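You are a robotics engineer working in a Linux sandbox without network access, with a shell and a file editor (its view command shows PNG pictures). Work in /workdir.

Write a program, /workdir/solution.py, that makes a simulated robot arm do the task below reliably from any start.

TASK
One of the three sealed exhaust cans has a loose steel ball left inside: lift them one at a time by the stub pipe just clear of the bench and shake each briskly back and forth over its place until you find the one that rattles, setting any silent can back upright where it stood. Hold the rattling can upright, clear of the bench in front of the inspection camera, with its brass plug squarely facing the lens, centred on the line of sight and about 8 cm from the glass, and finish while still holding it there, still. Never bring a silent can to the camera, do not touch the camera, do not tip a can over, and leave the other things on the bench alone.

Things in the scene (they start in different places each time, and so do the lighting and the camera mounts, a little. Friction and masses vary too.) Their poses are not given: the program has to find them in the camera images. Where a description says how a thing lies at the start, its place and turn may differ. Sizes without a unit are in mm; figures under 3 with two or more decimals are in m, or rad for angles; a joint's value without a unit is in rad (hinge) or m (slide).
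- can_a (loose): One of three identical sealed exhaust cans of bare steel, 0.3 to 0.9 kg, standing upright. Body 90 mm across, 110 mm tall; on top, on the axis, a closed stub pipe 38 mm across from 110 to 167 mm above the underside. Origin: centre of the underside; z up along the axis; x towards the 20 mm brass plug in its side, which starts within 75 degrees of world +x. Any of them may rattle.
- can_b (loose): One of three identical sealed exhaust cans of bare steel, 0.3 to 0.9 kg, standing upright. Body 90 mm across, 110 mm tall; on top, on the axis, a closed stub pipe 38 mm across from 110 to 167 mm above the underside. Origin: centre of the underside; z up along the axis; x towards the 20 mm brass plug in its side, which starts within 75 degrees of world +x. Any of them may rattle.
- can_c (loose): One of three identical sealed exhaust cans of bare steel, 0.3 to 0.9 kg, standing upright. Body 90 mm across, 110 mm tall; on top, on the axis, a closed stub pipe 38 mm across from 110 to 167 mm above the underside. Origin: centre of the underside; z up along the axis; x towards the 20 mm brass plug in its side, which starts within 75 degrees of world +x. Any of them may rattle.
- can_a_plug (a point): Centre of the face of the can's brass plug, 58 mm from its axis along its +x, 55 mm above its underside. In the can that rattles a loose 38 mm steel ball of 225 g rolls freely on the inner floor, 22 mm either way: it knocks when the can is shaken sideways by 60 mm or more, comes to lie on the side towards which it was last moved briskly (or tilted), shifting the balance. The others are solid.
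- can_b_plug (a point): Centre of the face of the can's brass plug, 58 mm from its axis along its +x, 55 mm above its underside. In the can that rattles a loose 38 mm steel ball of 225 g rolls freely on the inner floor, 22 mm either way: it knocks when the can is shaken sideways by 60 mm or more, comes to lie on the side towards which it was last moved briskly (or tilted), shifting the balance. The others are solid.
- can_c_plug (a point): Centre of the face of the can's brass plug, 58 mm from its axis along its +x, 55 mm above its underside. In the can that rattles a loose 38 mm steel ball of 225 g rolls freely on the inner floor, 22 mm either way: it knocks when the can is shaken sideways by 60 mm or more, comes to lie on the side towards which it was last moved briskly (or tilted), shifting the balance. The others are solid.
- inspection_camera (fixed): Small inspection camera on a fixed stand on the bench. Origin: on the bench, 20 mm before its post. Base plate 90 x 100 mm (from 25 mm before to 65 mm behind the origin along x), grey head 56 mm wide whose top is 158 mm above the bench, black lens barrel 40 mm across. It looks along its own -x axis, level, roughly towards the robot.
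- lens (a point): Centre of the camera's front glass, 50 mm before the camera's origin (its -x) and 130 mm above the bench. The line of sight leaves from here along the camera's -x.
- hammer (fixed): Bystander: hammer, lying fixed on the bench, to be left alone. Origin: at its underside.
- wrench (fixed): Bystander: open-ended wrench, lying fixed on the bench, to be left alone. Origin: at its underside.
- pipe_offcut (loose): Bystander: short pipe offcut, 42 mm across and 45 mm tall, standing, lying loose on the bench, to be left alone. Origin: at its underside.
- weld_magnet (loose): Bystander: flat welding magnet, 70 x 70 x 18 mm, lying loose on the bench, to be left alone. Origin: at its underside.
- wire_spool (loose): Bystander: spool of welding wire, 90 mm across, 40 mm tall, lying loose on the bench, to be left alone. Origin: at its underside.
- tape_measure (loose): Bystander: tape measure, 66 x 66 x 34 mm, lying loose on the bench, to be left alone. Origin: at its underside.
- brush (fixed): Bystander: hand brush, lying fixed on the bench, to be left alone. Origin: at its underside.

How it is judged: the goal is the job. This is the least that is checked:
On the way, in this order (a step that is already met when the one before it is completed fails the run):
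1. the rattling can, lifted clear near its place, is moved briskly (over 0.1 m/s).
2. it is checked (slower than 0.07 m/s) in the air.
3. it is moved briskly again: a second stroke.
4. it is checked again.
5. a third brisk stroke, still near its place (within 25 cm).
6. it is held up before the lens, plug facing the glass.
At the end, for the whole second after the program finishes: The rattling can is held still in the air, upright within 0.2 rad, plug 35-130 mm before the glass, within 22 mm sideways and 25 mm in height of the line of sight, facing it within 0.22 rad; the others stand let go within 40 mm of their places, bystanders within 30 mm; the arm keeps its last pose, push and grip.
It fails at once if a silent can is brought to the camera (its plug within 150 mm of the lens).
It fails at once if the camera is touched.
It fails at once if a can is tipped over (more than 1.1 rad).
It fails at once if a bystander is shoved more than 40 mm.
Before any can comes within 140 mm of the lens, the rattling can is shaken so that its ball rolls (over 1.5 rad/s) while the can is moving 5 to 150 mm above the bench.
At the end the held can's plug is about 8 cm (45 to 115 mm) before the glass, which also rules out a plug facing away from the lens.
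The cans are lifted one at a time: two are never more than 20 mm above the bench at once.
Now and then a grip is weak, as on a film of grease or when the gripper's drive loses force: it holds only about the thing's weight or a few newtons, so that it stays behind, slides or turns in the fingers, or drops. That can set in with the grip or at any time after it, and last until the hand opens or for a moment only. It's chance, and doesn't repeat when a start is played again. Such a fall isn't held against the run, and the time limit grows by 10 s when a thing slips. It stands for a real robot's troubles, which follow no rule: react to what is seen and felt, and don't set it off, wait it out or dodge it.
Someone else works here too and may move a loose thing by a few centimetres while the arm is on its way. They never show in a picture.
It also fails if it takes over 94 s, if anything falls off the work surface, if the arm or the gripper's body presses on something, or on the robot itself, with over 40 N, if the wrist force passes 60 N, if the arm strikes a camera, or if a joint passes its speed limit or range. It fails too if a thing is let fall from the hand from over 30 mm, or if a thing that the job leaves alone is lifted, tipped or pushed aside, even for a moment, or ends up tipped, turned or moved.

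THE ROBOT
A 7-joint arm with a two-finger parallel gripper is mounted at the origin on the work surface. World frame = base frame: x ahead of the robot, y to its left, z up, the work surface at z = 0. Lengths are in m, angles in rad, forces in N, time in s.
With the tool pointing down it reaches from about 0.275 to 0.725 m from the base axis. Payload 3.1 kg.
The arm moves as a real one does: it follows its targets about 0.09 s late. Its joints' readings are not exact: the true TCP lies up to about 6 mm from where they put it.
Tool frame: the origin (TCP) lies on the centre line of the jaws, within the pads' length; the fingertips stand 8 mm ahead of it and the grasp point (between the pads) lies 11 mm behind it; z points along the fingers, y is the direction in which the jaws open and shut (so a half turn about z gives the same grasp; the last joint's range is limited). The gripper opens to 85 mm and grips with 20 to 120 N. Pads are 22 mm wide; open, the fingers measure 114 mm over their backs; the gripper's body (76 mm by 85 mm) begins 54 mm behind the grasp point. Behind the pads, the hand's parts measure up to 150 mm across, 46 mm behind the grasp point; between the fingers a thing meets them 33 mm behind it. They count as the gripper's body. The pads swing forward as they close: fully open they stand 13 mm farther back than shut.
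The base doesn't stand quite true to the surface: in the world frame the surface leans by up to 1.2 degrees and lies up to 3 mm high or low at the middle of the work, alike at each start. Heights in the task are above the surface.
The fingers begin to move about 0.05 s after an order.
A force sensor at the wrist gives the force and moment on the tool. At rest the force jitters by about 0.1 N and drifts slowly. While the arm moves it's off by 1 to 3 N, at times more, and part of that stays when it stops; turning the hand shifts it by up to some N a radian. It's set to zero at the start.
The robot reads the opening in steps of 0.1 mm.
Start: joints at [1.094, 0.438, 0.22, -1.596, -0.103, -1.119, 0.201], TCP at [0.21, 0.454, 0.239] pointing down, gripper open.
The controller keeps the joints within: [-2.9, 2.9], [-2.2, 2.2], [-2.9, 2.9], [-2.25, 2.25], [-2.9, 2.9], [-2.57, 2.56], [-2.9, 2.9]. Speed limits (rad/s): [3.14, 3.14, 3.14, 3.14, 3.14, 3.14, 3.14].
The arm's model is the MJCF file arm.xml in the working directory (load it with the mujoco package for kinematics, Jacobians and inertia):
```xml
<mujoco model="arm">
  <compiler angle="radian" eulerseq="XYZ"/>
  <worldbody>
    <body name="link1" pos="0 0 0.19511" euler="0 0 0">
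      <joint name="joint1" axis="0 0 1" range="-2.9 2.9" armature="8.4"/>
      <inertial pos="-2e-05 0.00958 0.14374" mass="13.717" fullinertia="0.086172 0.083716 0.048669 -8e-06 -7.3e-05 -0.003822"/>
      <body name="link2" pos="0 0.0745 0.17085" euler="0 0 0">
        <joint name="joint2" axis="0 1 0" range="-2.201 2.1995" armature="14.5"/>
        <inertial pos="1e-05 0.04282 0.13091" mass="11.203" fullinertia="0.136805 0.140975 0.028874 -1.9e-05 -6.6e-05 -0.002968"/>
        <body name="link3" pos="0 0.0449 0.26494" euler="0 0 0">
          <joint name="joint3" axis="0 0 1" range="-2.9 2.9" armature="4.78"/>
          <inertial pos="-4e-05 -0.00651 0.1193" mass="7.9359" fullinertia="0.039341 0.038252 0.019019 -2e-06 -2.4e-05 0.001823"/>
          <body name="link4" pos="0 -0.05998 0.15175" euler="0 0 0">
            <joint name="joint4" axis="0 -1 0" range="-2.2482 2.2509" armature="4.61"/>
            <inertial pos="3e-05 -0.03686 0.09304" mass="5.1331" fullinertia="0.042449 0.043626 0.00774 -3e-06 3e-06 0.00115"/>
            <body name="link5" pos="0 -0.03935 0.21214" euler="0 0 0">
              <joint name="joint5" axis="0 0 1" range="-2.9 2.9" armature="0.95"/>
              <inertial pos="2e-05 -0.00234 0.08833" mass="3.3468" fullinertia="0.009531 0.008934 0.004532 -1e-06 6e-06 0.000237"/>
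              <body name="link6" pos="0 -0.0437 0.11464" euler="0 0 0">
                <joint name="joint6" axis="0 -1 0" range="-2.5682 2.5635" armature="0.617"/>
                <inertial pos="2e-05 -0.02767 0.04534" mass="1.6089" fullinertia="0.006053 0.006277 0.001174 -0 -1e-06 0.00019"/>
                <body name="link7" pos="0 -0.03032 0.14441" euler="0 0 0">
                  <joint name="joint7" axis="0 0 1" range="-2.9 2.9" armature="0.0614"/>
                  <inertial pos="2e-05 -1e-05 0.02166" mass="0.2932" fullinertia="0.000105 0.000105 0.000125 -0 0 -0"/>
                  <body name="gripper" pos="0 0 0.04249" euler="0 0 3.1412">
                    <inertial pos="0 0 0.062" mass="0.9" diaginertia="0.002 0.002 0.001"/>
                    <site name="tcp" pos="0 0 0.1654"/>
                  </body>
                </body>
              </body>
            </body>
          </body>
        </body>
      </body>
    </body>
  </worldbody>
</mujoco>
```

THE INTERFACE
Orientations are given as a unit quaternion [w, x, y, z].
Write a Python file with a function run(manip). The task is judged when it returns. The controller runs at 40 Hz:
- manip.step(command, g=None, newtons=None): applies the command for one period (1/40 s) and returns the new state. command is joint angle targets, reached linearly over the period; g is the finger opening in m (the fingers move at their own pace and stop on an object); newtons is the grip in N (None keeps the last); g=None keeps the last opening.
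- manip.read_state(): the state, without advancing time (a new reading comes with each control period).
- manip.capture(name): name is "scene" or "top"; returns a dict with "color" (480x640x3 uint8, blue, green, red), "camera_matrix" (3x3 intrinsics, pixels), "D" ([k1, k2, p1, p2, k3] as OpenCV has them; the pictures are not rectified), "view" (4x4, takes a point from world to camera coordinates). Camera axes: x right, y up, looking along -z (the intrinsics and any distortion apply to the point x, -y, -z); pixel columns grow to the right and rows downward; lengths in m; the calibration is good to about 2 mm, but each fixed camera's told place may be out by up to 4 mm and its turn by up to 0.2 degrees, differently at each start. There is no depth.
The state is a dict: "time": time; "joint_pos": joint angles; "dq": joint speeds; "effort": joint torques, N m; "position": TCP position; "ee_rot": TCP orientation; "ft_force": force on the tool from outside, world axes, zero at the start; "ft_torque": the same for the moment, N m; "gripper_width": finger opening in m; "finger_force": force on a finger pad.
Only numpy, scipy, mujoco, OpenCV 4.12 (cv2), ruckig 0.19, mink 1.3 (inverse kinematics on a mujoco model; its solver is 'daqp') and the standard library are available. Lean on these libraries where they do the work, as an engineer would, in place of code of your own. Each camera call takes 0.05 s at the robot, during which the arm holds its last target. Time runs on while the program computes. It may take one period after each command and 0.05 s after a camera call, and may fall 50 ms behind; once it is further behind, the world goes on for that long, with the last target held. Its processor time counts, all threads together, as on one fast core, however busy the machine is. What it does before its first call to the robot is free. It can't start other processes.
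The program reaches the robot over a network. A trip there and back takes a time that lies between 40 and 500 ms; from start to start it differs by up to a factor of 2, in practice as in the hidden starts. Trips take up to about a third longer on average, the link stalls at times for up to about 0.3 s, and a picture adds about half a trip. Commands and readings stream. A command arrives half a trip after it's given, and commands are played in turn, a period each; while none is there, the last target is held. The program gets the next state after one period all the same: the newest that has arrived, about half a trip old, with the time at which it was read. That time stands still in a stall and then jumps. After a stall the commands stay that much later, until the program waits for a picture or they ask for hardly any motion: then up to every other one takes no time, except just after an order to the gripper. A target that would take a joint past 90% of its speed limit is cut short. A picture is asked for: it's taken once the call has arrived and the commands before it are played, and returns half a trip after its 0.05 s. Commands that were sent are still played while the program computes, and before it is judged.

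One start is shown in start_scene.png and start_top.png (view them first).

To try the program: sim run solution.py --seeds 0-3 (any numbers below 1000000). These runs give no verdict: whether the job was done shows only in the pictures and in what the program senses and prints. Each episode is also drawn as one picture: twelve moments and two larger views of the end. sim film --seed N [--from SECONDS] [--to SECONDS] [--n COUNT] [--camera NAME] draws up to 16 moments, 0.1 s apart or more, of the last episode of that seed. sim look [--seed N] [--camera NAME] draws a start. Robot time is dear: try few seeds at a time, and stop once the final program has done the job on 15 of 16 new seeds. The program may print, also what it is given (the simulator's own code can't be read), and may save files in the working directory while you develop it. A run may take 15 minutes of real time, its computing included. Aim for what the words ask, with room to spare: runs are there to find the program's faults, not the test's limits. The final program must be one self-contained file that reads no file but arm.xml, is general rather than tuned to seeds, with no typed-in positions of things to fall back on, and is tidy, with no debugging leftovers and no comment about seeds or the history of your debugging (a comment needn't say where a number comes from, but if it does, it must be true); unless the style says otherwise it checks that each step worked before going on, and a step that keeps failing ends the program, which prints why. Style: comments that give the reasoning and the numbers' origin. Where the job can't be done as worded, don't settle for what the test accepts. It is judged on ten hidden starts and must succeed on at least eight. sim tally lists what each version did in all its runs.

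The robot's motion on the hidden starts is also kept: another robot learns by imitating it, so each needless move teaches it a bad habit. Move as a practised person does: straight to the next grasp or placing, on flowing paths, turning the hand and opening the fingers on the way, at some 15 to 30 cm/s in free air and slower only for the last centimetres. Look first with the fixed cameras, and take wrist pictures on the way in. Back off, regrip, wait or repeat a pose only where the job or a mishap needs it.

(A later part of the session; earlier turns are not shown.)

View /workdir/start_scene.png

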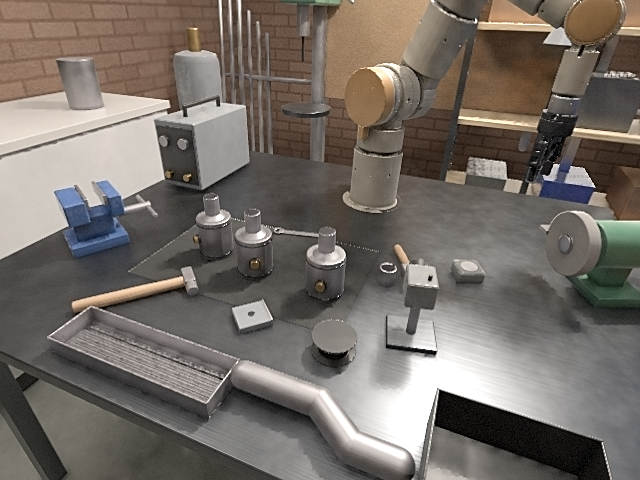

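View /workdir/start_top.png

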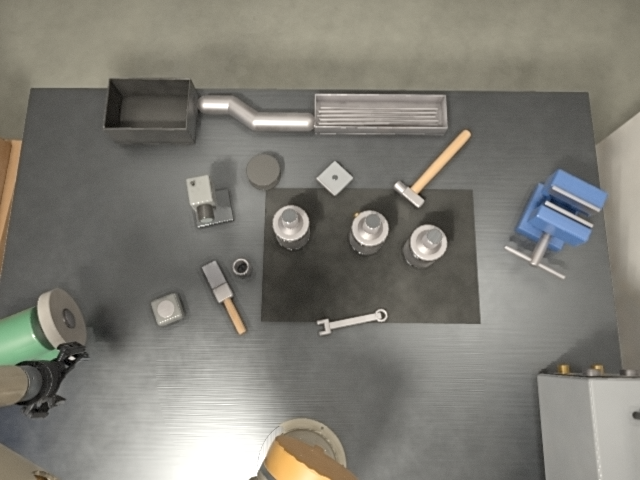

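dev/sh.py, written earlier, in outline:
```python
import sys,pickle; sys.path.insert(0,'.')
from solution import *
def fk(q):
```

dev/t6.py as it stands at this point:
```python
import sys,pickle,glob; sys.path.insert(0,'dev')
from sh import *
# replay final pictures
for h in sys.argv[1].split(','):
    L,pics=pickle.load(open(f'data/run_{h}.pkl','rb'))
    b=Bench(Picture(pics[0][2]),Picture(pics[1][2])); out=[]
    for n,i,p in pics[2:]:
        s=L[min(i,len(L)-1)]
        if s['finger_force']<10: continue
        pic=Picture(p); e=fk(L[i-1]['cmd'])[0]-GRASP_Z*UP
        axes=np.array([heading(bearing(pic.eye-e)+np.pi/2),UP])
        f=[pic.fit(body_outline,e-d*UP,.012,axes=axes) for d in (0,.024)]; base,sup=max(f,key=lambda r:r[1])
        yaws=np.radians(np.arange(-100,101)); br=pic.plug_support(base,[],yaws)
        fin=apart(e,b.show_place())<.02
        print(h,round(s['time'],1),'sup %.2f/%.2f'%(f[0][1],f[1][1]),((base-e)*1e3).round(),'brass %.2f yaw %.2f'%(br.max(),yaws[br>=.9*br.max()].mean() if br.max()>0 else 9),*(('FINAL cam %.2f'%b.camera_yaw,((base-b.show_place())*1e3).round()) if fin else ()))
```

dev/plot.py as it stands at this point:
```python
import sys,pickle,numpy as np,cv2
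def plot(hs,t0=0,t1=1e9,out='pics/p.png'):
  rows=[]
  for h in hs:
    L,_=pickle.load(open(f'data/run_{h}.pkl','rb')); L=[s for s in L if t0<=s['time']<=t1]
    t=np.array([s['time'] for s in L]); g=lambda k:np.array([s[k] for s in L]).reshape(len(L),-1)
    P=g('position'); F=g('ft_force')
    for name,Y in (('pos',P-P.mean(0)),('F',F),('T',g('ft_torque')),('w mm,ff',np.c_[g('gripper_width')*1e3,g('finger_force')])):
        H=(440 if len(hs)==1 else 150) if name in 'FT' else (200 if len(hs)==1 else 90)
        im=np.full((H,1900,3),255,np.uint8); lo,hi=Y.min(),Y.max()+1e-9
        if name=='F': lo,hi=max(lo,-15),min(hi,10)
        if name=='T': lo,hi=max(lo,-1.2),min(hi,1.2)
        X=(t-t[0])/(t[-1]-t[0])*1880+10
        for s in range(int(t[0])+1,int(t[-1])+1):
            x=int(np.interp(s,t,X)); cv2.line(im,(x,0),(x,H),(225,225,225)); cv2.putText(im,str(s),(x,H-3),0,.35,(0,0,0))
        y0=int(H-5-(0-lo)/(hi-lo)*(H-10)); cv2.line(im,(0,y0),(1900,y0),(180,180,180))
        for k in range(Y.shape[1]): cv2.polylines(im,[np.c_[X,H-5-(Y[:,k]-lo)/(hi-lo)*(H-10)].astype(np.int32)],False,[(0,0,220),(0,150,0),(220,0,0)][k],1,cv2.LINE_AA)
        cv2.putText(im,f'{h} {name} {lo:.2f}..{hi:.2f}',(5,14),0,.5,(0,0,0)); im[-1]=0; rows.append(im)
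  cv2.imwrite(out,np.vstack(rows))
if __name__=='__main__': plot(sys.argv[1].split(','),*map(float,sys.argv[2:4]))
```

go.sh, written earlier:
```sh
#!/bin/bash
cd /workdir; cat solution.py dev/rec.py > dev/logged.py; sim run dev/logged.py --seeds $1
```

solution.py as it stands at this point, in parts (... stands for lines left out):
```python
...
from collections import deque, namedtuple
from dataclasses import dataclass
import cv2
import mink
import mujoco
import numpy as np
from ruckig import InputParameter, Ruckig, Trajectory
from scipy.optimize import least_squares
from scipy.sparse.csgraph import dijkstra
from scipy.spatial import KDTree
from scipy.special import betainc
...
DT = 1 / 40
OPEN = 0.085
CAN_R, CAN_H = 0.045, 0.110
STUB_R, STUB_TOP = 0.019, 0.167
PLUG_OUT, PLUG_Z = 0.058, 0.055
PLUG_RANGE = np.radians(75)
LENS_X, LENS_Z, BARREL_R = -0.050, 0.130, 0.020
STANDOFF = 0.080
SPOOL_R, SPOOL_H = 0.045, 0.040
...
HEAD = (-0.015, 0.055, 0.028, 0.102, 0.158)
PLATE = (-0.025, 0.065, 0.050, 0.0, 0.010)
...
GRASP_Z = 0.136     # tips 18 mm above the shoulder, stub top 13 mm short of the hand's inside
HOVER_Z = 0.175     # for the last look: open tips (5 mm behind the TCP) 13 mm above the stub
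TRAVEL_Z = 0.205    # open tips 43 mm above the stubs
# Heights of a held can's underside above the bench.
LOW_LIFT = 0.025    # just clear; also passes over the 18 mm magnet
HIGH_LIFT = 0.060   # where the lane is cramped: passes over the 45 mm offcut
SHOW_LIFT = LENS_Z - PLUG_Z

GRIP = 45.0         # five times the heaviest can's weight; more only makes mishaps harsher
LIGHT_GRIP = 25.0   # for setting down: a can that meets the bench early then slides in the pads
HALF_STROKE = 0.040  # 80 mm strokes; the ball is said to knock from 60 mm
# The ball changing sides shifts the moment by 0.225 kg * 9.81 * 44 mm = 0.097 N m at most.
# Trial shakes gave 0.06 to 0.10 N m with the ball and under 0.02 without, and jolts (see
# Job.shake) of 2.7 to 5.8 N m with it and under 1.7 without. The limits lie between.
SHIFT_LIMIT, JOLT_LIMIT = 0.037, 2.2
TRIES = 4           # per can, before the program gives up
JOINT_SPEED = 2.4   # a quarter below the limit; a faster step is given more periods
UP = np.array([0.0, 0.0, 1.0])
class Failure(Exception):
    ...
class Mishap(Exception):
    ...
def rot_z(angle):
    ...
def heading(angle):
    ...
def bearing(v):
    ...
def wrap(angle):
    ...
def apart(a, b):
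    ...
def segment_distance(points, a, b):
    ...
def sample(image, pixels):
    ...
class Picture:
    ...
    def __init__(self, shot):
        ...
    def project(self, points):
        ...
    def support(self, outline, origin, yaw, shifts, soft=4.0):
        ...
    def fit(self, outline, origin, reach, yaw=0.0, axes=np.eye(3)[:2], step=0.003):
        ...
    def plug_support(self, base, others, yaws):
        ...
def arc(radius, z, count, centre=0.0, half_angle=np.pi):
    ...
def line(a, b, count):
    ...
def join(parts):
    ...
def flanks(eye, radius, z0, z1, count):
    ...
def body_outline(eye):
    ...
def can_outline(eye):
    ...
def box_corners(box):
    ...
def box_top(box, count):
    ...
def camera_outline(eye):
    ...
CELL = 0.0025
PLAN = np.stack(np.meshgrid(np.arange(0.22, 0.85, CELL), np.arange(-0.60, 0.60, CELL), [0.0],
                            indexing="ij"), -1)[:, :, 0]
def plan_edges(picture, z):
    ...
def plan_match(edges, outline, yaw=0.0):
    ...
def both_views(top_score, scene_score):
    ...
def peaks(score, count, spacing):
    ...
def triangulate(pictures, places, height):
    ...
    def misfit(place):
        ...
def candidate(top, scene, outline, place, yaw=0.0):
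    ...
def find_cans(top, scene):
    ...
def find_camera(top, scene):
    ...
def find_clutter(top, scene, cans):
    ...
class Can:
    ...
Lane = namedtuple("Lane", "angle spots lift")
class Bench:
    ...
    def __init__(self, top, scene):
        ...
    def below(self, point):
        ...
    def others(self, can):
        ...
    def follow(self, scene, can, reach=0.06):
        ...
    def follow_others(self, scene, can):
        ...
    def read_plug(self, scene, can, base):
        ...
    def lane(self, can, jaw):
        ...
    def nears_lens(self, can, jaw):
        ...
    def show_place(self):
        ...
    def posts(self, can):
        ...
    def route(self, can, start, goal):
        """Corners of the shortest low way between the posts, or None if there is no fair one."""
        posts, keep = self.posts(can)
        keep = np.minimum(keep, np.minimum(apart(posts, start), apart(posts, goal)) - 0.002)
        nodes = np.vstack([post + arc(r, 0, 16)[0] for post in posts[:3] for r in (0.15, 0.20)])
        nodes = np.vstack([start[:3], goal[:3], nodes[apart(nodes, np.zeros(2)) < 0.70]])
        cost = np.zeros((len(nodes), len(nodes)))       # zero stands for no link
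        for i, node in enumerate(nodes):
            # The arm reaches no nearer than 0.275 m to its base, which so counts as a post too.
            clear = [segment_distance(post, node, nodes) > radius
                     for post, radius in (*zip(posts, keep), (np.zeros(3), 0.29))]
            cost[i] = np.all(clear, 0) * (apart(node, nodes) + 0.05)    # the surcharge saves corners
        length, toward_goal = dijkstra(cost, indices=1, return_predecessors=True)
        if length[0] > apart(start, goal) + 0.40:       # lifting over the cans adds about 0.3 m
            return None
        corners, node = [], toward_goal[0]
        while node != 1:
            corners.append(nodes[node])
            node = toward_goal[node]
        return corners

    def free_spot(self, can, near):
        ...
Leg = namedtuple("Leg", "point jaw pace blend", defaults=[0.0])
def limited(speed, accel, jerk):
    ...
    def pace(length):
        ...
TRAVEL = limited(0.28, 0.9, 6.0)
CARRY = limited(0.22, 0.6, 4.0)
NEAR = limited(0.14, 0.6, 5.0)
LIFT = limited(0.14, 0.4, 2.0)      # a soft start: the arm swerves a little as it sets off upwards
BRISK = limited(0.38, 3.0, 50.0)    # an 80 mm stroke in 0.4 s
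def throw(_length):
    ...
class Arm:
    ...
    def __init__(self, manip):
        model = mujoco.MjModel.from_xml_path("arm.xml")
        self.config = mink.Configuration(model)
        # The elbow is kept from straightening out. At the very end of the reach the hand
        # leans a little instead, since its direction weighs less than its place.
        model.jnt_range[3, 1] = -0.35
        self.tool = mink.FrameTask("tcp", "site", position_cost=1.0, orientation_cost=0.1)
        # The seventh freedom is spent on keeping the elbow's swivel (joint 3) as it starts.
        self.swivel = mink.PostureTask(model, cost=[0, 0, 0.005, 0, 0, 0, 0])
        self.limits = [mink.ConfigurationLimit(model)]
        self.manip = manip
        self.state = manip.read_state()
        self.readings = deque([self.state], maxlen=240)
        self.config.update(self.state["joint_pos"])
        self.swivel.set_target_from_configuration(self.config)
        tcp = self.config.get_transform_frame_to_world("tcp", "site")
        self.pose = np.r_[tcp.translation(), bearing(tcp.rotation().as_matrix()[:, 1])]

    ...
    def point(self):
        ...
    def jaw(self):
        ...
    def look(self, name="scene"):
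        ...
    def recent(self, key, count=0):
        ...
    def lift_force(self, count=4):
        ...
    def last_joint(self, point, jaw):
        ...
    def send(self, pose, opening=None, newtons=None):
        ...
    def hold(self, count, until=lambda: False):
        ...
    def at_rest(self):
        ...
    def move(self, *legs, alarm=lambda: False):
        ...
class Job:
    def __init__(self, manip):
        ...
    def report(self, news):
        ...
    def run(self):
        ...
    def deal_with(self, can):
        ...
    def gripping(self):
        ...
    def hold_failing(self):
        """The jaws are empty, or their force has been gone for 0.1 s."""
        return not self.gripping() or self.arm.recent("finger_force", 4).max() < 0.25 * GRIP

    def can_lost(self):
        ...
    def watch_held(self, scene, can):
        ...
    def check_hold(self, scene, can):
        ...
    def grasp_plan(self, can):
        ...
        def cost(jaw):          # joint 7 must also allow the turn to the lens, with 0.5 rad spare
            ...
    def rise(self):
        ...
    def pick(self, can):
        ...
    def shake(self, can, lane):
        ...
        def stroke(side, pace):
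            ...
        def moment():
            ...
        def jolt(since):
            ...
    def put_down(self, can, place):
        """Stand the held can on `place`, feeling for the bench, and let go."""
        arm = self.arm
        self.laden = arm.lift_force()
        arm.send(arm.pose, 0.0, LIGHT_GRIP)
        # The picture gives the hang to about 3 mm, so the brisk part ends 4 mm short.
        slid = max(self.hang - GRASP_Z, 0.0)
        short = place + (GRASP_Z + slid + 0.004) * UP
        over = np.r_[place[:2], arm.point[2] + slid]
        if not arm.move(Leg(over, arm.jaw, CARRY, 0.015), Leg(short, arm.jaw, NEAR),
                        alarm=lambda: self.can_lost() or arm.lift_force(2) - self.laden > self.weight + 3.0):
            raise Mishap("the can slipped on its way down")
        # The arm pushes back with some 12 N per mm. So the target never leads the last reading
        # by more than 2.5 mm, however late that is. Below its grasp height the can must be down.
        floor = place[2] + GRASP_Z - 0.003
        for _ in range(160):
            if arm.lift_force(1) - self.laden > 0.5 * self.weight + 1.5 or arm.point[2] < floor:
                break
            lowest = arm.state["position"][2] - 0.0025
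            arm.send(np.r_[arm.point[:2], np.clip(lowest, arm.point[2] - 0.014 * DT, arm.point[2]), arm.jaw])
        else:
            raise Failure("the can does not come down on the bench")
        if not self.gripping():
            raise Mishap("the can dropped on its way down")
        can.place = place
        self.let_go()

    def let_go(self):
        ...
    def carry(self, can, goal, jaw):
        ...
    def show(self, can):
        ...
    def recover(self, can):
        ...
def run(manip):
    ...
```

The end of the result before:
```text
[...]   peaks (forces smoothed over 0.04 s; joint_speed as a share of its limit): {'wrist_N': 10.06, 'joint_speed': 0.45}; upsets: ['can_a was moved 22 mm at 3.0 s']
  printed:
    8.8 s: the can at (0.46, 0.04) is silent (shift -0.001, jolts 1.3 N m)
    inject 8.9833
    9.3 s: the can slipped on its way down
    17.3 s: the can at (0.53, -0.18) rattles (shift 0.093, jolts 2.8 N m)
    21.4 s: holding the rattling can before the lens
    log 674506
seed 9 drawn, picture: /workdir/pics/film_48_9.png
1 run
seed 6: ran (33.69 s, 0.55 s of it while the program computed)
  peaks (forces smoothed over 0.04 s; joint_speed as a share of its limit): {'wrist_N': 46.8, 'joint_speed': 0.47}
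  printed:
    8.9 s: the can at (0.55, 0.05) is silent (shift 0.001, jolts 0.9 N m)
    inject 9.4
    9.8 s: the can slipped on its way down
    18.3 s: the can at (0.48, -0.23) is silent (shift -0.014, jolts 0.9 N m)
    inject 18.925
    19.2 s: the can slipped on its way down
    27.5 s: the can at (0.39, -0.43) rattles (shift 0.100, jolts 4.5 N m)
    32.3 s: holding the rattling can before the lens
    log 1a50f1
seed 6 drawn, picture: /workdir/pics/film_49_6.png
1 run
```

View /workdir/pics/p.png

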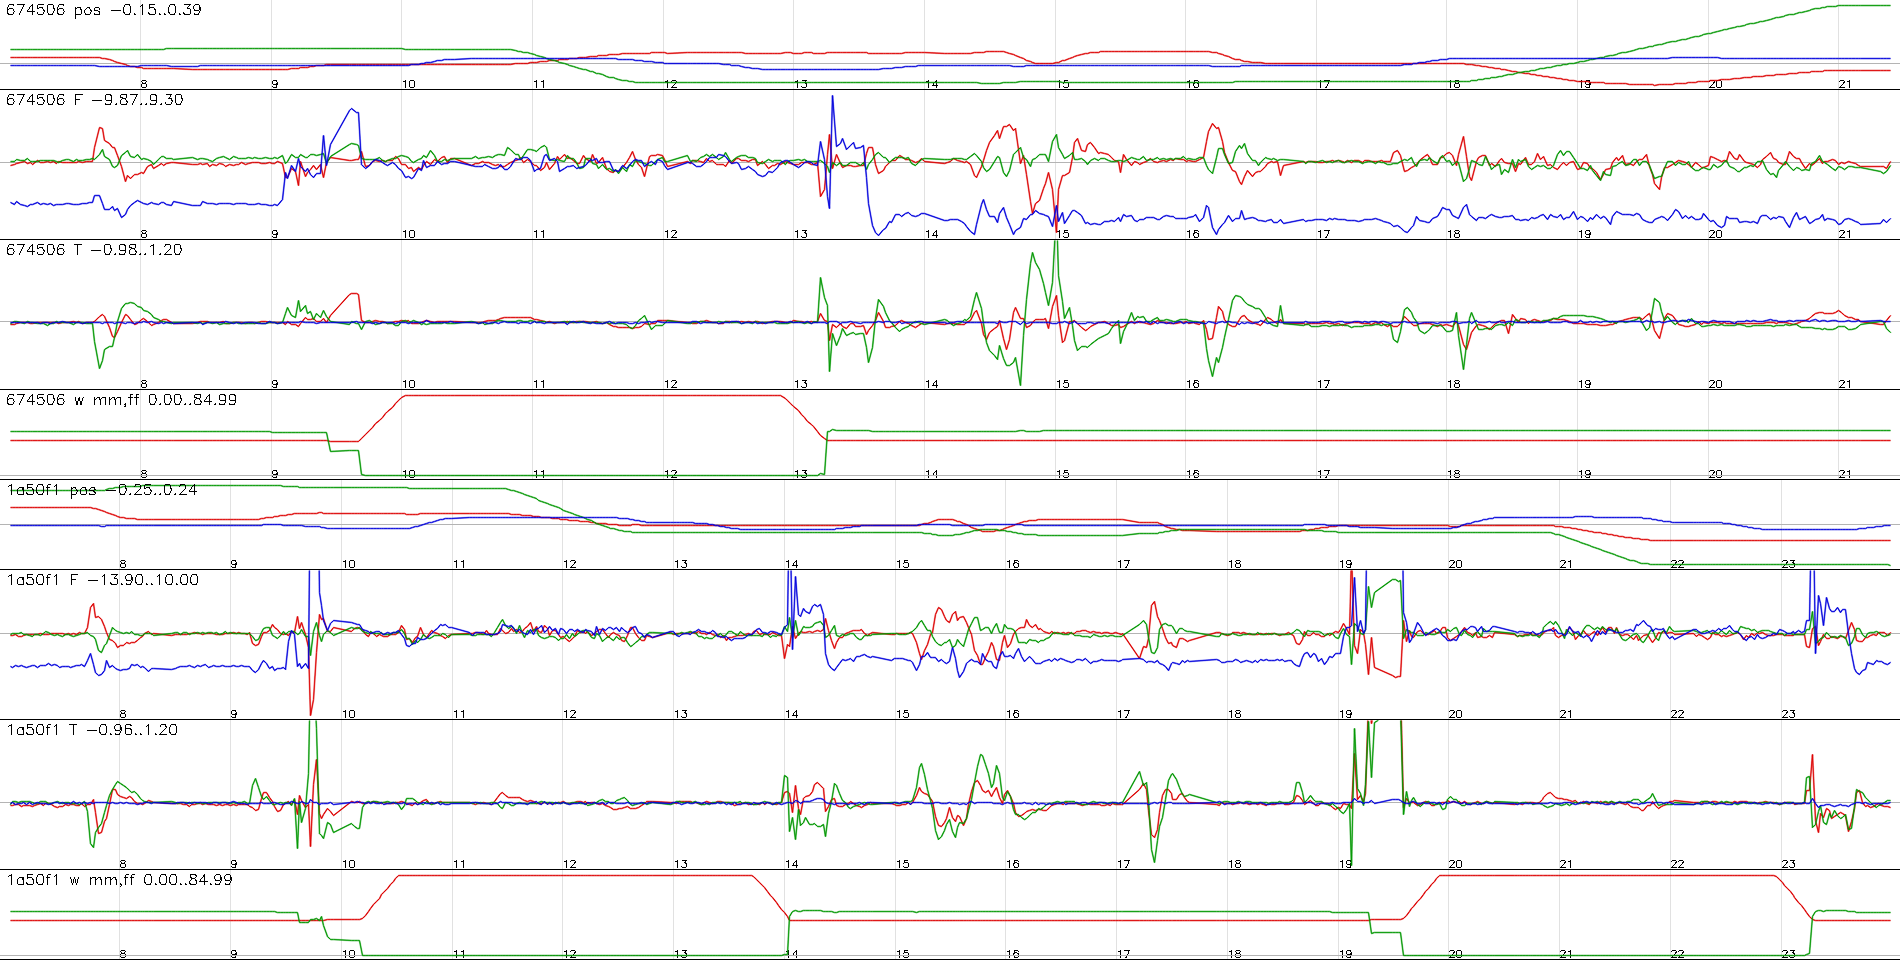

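```bash
cd /workdir; python - <<'E'
s=open('/workdir/solution.py').read()
def rep(a,b):
    global s
    assert s.count(a)==1,a
    s=s.replace(a,b)
rep("        arm.send(arm.pose, 0.0, LIGHT_GRIP)\n","")
rep(s[s.index("GRIP = 45.0"):s.index("HALF_STROKE = 0.040")],'''# Three times the heaviest can's weight on each pad. With a firmer grip, a can that has slid and
# meets the bench early would not give way in the pads before the wrist passed its 60 N.
GRIP = 28.0
''')
rep("< 0.25 * GRIP","< 0.4 * GRIP")
open('/workdir/solution.py','w').write(s)
E
dev/go.sh 14-23 | grep -v drawn
```

```text
seed 14: ran (12.58 s, 0.42 s of it while the program computed)
  peaks (forces smoothed over 0.04 s; joint_speed as a share of its limit): {'wrist_N': 10.23, 'joint_speed': 0.45}
  printed:
    8.9 s: the can at (0.55, 0.05) rattles (shift 0.088, jolts 5.8 N m)
    11.2 s: holding the rattling can before the lens
    log 3c13dd
seed 15: ran (13.54 s, 0.55 s of it while the program computed)
  peaks (forces smoothed over 0.04 s; joint_speed as a share of its limit): {'wrist_N': 9.41, 'joint_speed': 0.35}
  printed:
    8.9 s: the can at (0.44, 0.00) rattles (shift 0.078, jolts 4.8 N m)
    12.2 s: holding the rattling can before the lens
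    log 40350a
seed 16: ran (24.31 s, 0.54 s of it while the program computed)
  peaks (forces smoothed over 0.04 s; joint_speed as a share of its limit): {'wrist_N': 17.97, 'joint_speed': 0.44}; upsets: ['can_a was moved 20 mm at 2.5 s']
  printed:
    9.4 s: the can at (0.48, 0.01) is silent (shift 0.009, jolts 0.9 N m)
    19.1 s: the can at (0.52, -0.23) rattles (shift 0.078, jolts 3.7 N m)
    22.9 s: holding the rattling can before the lens
    log 531401
seed 17: ran (12.82 s, 0.57 s of it while the program computed)
  peaks (forces smoothed over 0.04 s; joint_speed as a share of its limit): {'wrist_N': 9.48, 'joint_speed': 0.45}
  printed:
    9.0 s: the can at (0.52, 0.02) rattles (shift 0.099, jolts 4.0 N m)
    11.4 s: holding the rattling can before the lens
    log 2615c5
seed 18: ran (13.47 s, 0.51 s of it while the program computed)
  peaks (forces smoothed over 0.04 s; joint_speed as a share of its limit): {'wrist_N': 8.18, 'joint_speed': 0.38}; upsets: ['can_a was moved 35 mm at 3.5 s']
  printed:
    9.2 s: the can at (0.50, 0.01) rattles (shift 0.089, jolts 4.3 N m)
    12.1 s: holding the rattling can before the lens
    log 408dca
seed 19: ran (13.49 s, 0.59 s of it while the program computed)
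  peaks (forces smoothed over 0.04 s; joint_speed as a share of its limit): {'wrist_N': 8.6, 'joint_speed': 0.4}
  printed:
    9.3 s: the can at (0.48, 0.00) rattles (shift 0.085, jolts 6.4 N m)
    12.1 s: holding the rattling can before the lens
    log 26fca4
seed 20: ran (13.88 s, 0.42 s of it while the program computed)
  peaks (forces smoothed over 0.04 s; joint_speed as a share of its limit): {'wrist_N': 8.94, 'joint_speed': 0.42}; upsets: ['can_a was moved 26 mm at 2.2 s']
  printed:
    9.0 s: the can at (0.47, 0.01) rattles (shift 0.067, jolts 3.3 N m)
    12.5 s: holding the rattling can before the lens
    log b5c15c
seed 21: ran (24.65 s, 0.63 s of it while the program computed)
  peaks (forces smoothed over 0.04 s; joint_speed as a share of its limit): {'wrist_N': 10.43, 'joint_speed': 0.56}
  printed:
    9.6 s: the can at (0.52, -0.20) is silent (shift -0.006, jolts 2.0 N m)
    19.1 s: the can at (0.45, -0.40) rattles (shift 0.064, jolts 4.3 N m)
    23.3 s: holding the rattling can before the lens
    log d7597e
seed 22: ran (25.12 s, 0.48 s of it while the program computed)
  peaks (forces smoothed over 0.04 s; joint_speed as a share of its limit): {'wrist_N': 14.19, 'joint_speed': 0.71}
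  printed:
    9.6 s: the can at (0.49, -0.15) is silent (shift -0.006, jolts 1.0 N m)
    19.1 s: the can at (0.52, -0.31) rattles (shift 0.095, jolts 3.0 N m)
    23.8 s: holding the rattling can before the lens
    log 34fd72
seed 23: ran (23.79 s, 0.47 s of it while the program computed)
  peaks (forces smoothed over 0.04 s; joint_speed as a share of its limit): {'wrist_N': 10.77, 'joint_speed': 0.32}; upsets: ['can_a was moved 27 mm at 2.5 s']
  printed:
    10.1 s: the can at (0.62, 0.05) is silent (shift -0.003, jolts 0.7 N m)
    19.6 s: the can at (0.46, -0.17) rattles (shift 0.091, jolts 5.1 N m)
    22.4 s: holding the rattling can before the lens
    log 6b5a5b
10 run
```

```bash
cd /workdir; cat > dev/audit.py <<'E'
import sys,pickle,glob,io,contextlib; sys.path.insert(0,'dev')
from sh import *
tiles=[]
for h in sys.argv[1].split(','):
    L,pics=pickle.load(open(f'data/run_{h}.pkl','rb'))
    b=Bench(Picture(pics[0][2]),Picture(pics[1][2]))
    g=lambda k:np.array([s[k] for s in L]); P,ff,q=g('position'),g('finger_force'),g('joint_pos')
    last=np.where(ff<5)[0][-1]
    for n,i,p in pics[2:]:
        if i<=last: 
            for c in b.cans: b.follow(Picture(p),c)
    can=min(b.cans,key=lambda c:apart(c.place,P[last])); pic=Picture(pics[-1][2]); b.follow_others(pic,can)
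    clr=min(apart(P[last:],o).min() for o in b.others(can))-.09; cl=apart(P[last:],b.lens).min()
    e=P[-1]-GRASP_Z*UP+can.bias; axes=np.array([heading(bearing(pic.eye-e)+np.pi/2),UP]); base,sup=pic.fit(body_outline,e,.012,axes=axes); b.read_plug(pic,can,base)
    plug=rot_z(b.camera_yaw).T@(base-can.bias+PLUG_OUT*heading(can.yaw)+PLUG_Z*UP-b.lens)
    nfin=sum(apart(P[min(i,len(P)-1)],P[-1])<.02 for n,i,p in pics[2:])
    t=g('time'); V=np.linalg.norm(P[4:]-P[:-4],axis=1)/np.maximum(t[4:]-t[:-4],.05)
    print(h,'gap to cans %.0f, axis-lens %.0f'%(clr*1e3,cl*1e3),'plug',(plug*1e3).round(),'yaw %.2f'%wrap(can.yaw-b.camera_yaw),'askew %.0f'%(apart(base,e)*1e3),'finalpics',nfin,'q7',q[:,6].min().round(1),q[:,6].max().round(1),'q4',q[:,3].min().round(2),'vmax %.2f'%V.max(),'zmax %.2f'%P[last:,2].max())
    c=pic.project(b.lens); tiles.append(cv2.resize(cv2.getRectSubPix(pic.bgr,(120,150),(float(c[0]),float(c[1])-20)),None,fx=3,fy=3,interpolation=cv2.INTER_CUBIC))
while len(tiles)%5: tiles.append(tiles[0]*0)
cv2.imwrite('pics/z.png',np.vstack([np.hstack(tiles[i:i+5]) for i in range(0,len(tiles),5)]))
E
python dev/audit.py 3c13dd,40350a,531401,2615c5,408dca,26fca4,b5c15c,d7597e,34fd72,6b5a5b
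python - <<'E'
import cv2,glob,numpy as np,os
ims=[cv2.imread(max(glob.glob(f'/workdir/pics/film_*_{s}.png'),key=os.path.getmtime))[675+60:675+360,:520] for s in range(14,23)]
cv2.imwrite('/workdir/pics/p.png',np.vstack([np.hstack(ims[i:i+3]) for i in (0,3,6)]))
E
```

View /workdir/pics/z.png

View /workdir/pics/p.png

```text
3c13dd gap to cans 123, axis-lens 138 plug [-80.   1.   0.] yaw -0.02 askew 1 finalpics 1 q7 -1.5 0.2 q4 -1.78 vmax 0.39 zmax 0.21
40350a gap to cans 154, axis-lens 138 plug [-81.  -1.  -2.] yaw 0.01 askew 2 finalpics 2 q7 -1.9 0.2 q4 -2.05 vmax 0.38 zmax 0.21
531401 gap to cans 50, axis-lens 138 plug [-81.  -1.  -0.] yaw 0.04 askew 3 finalpics 1 q7 -0.9 0.5 q4 -2.17 vmax 0.39 zmax 0.21
2615c5 gap to cans 117, axis-lens 119 plug [-81.   3.   1.] yaw 0.02 askew 3 finalpics 1 q7 -1.4 0.2 q4 -1.85 vmax 0.38 zmax 0.21
408dca gap to cans 31, axis-lens 131 plug [-81.   5.  -0.] yaw 0.03 askew 3 finalpics 1 q7 -1.8 0.2 q4 -1.92 vmax 0.39 zmax 0.21
26fca4 gap to cans 44, axis-lens 137 plug [-81.  -1.   0.] yaw 0.02 askew 2 finalpics 1 q7 -1.0 0.2 q4 -1.91 vmax 0.38 zmax 0.21
b5c15c gap to cans 96, axis-lens 138 plug [-80.   3.  -8.] yaw 0.02 askew 2 finalpics 2 q7 -1.2 0.2 q4 -1.95 vmax 0.38 zmax 0.21
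d7597e gap to cans 58, axis-lens 138 plug [-80.  -4.  -1.] yaw 0.00 askew 3 finalpics 1 q7 -1.5 0.2 q4 -2.04 vmax 0.38 zmax 0.22
34fd72 gap to cans 52, axis-lens 137 plug [-80.   2.   1.] yaw -0.01 askew 3 finalpics 1 q7 -1.7 0.9 q4 -2.22 vmax 0.39 zmax 0.21
6b5a5b gap to cans 79, axis-lens 138 plug [-80.  -2.  -0.] yaw 0.04 askew 5 finalpics 1 q7 -0.5 0.5 q4 -1.81 vmax 0.40 zmax 0.21
```

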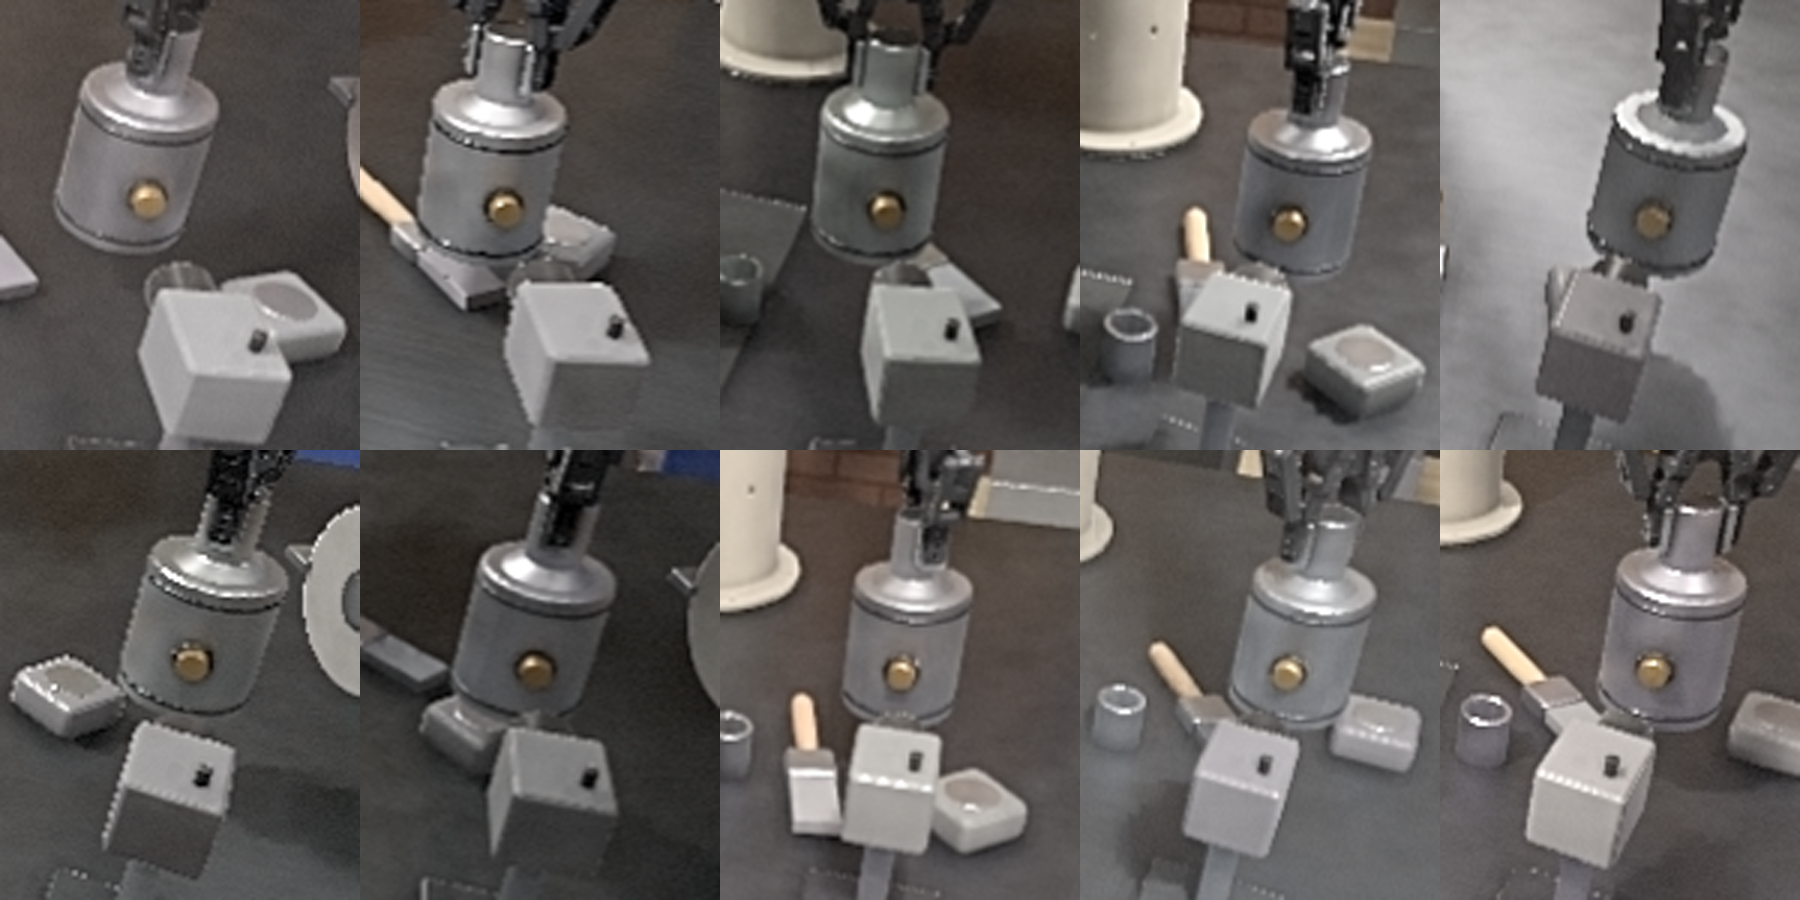

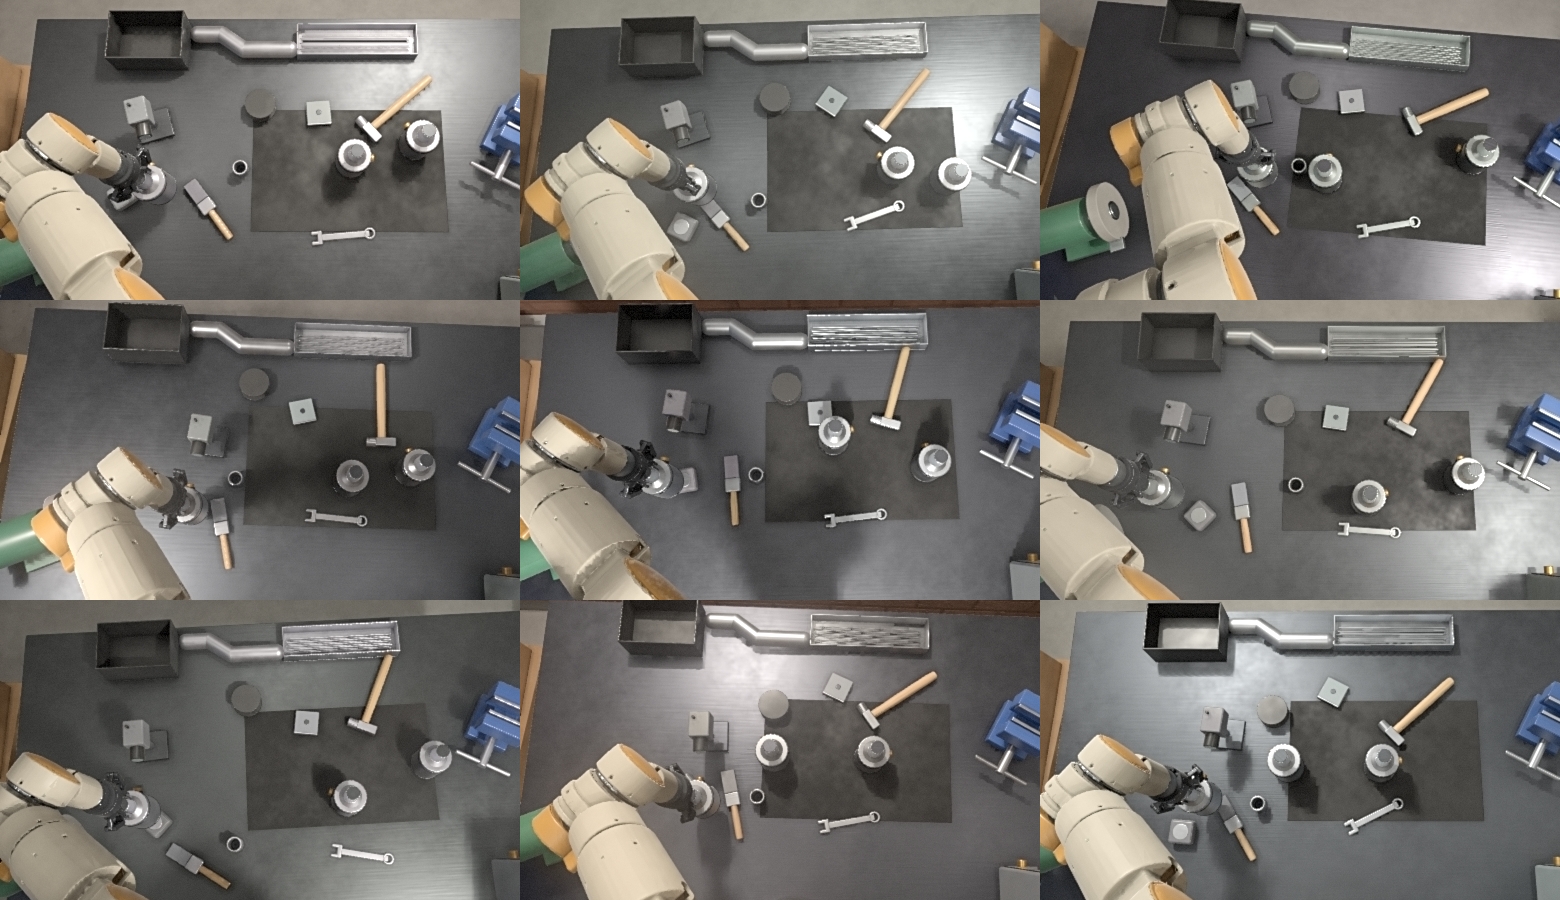

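```bash
cd /workdir; python - <<'E'
s=open('/workdir/solution.py').read()
def rep(a,b):
    global s
    assert s.count(a)==1,a
    s=s.replace(a,b)
rep('''        # The elbow is kept from straightening out. At the very end of the reach the hand
        # leans a little instead, since its direction weighs less than its place.
''','''        # The joints keep off their stops, and the elbow from straightening out. At the very ends
        # of the reach the hand leans a little instead, as its direction weighs less than its place.
        model.jnt_range += [0.06, -0.06]
''')
rep("(np.zeros(3), 0.29)","(np.zeros(3), 0.30)")
open('/workdir/solution.py','w').write(s)
E
python dev/t6.py b5c15c,40350a
cat > dev/force.py <<'E'

def _r(self):
    self.bench.route=lambda *a: None
    for can in sorted(self.bench.cans,key=lambda c:c.place[1]):
        self.deal_with(can)
        if can.rattles: return
Job.run=_r
E
cat solution.py dev/rec.py dev/force.py > dev/fault.py; sim run dev/fault.py --seeds 16;  sim run dev/fault.py --seeds 0; python dev/plot.py 531401,9e4d82 0 24
```

View /workdir/pics/p.png

```text
b5c15c 5.7 sup 0.62/0.31 [-0.  1. -3.] brass 0.78 yaw -0.08
b5c15c 8.6 sup 0.65/0.36 [ 0. -1. -3.] brass 0.81 yaw -0.07
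b5c15c 11.9 sup 0.71/0.71 [ 0.  3. -8.] brass 0.73 yaw 0.07 FINAL cam 0.05 [ 0.  3. -6.]
b5c15c 12.4 sup 0.69/0.69 [  0.   3. -10.] brass 0.73 yaw 0.07 FINAL cam 0.05 [ 0.  3. -8.]
40350a 5.5 sup 0.59/0.38 [ 0. -1. -2.] brass 0.37 yaw -1.19
40350a 8.5 sup 0.59/0.35 [ 1. -4. -2.] brass 0.40 yaw -1.25
40350a 11.4 sup 0.64/0.41 [0. 0. 0.] brass 0.72 yaw 0.37 FINAL cam 0.30 [0. 0. 0.]
40350a 12.1 sup 0.63/0.40 [-0. -1. -1.] brass 0.70 yaw 0.31 FINAL cam 0.30 [ 0. -0. -2.]
seed 16: ran (25.52 s, 0.38 s of it while the program computed)
  peaks (forces smoothed over 0.04 s; joint_speed as a share of its limit): {'wrist_N': 12.21, 'joint_speed': 0.72}; upsets: ['can_a was moved 20 mm at 2.4 s']
  printed:
    10.3 s: the can at (0.58, -0.41) is silent (shift 0.021, jolts 0.8 N m)
    19.9 s: the can at (0.52, -0.23) rattles (shift 0.075, jolts 3.1 N m)
    24.1 s: holding the rattling can before the lens
    log 531401
seed 16 drawn, picture: /workdir/pics/film_60_16.png
1 run
seed 0: ran (26.43 s, 0.53 s of it while the program computed)
  peaks (forces smoothed over 0.04 s; joint_speed as a share of its limit): {'wrist_N': 9.76, 'joint_speed': 0.42}
  printed:
    10.3 s: the can at (0.50, -0.45) is silent (shift 0.005, jolts 0.5 N m)
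    19.7 s: the can at (0.55, -0.03) rattles (shift 0.095, jolts 4.0 N m)
    25.1 s: holding the rattling can before the lens
    log 9e4d82
seed 0 drawn, picture: /workdir/pics/film_61_0.png
1 run
```

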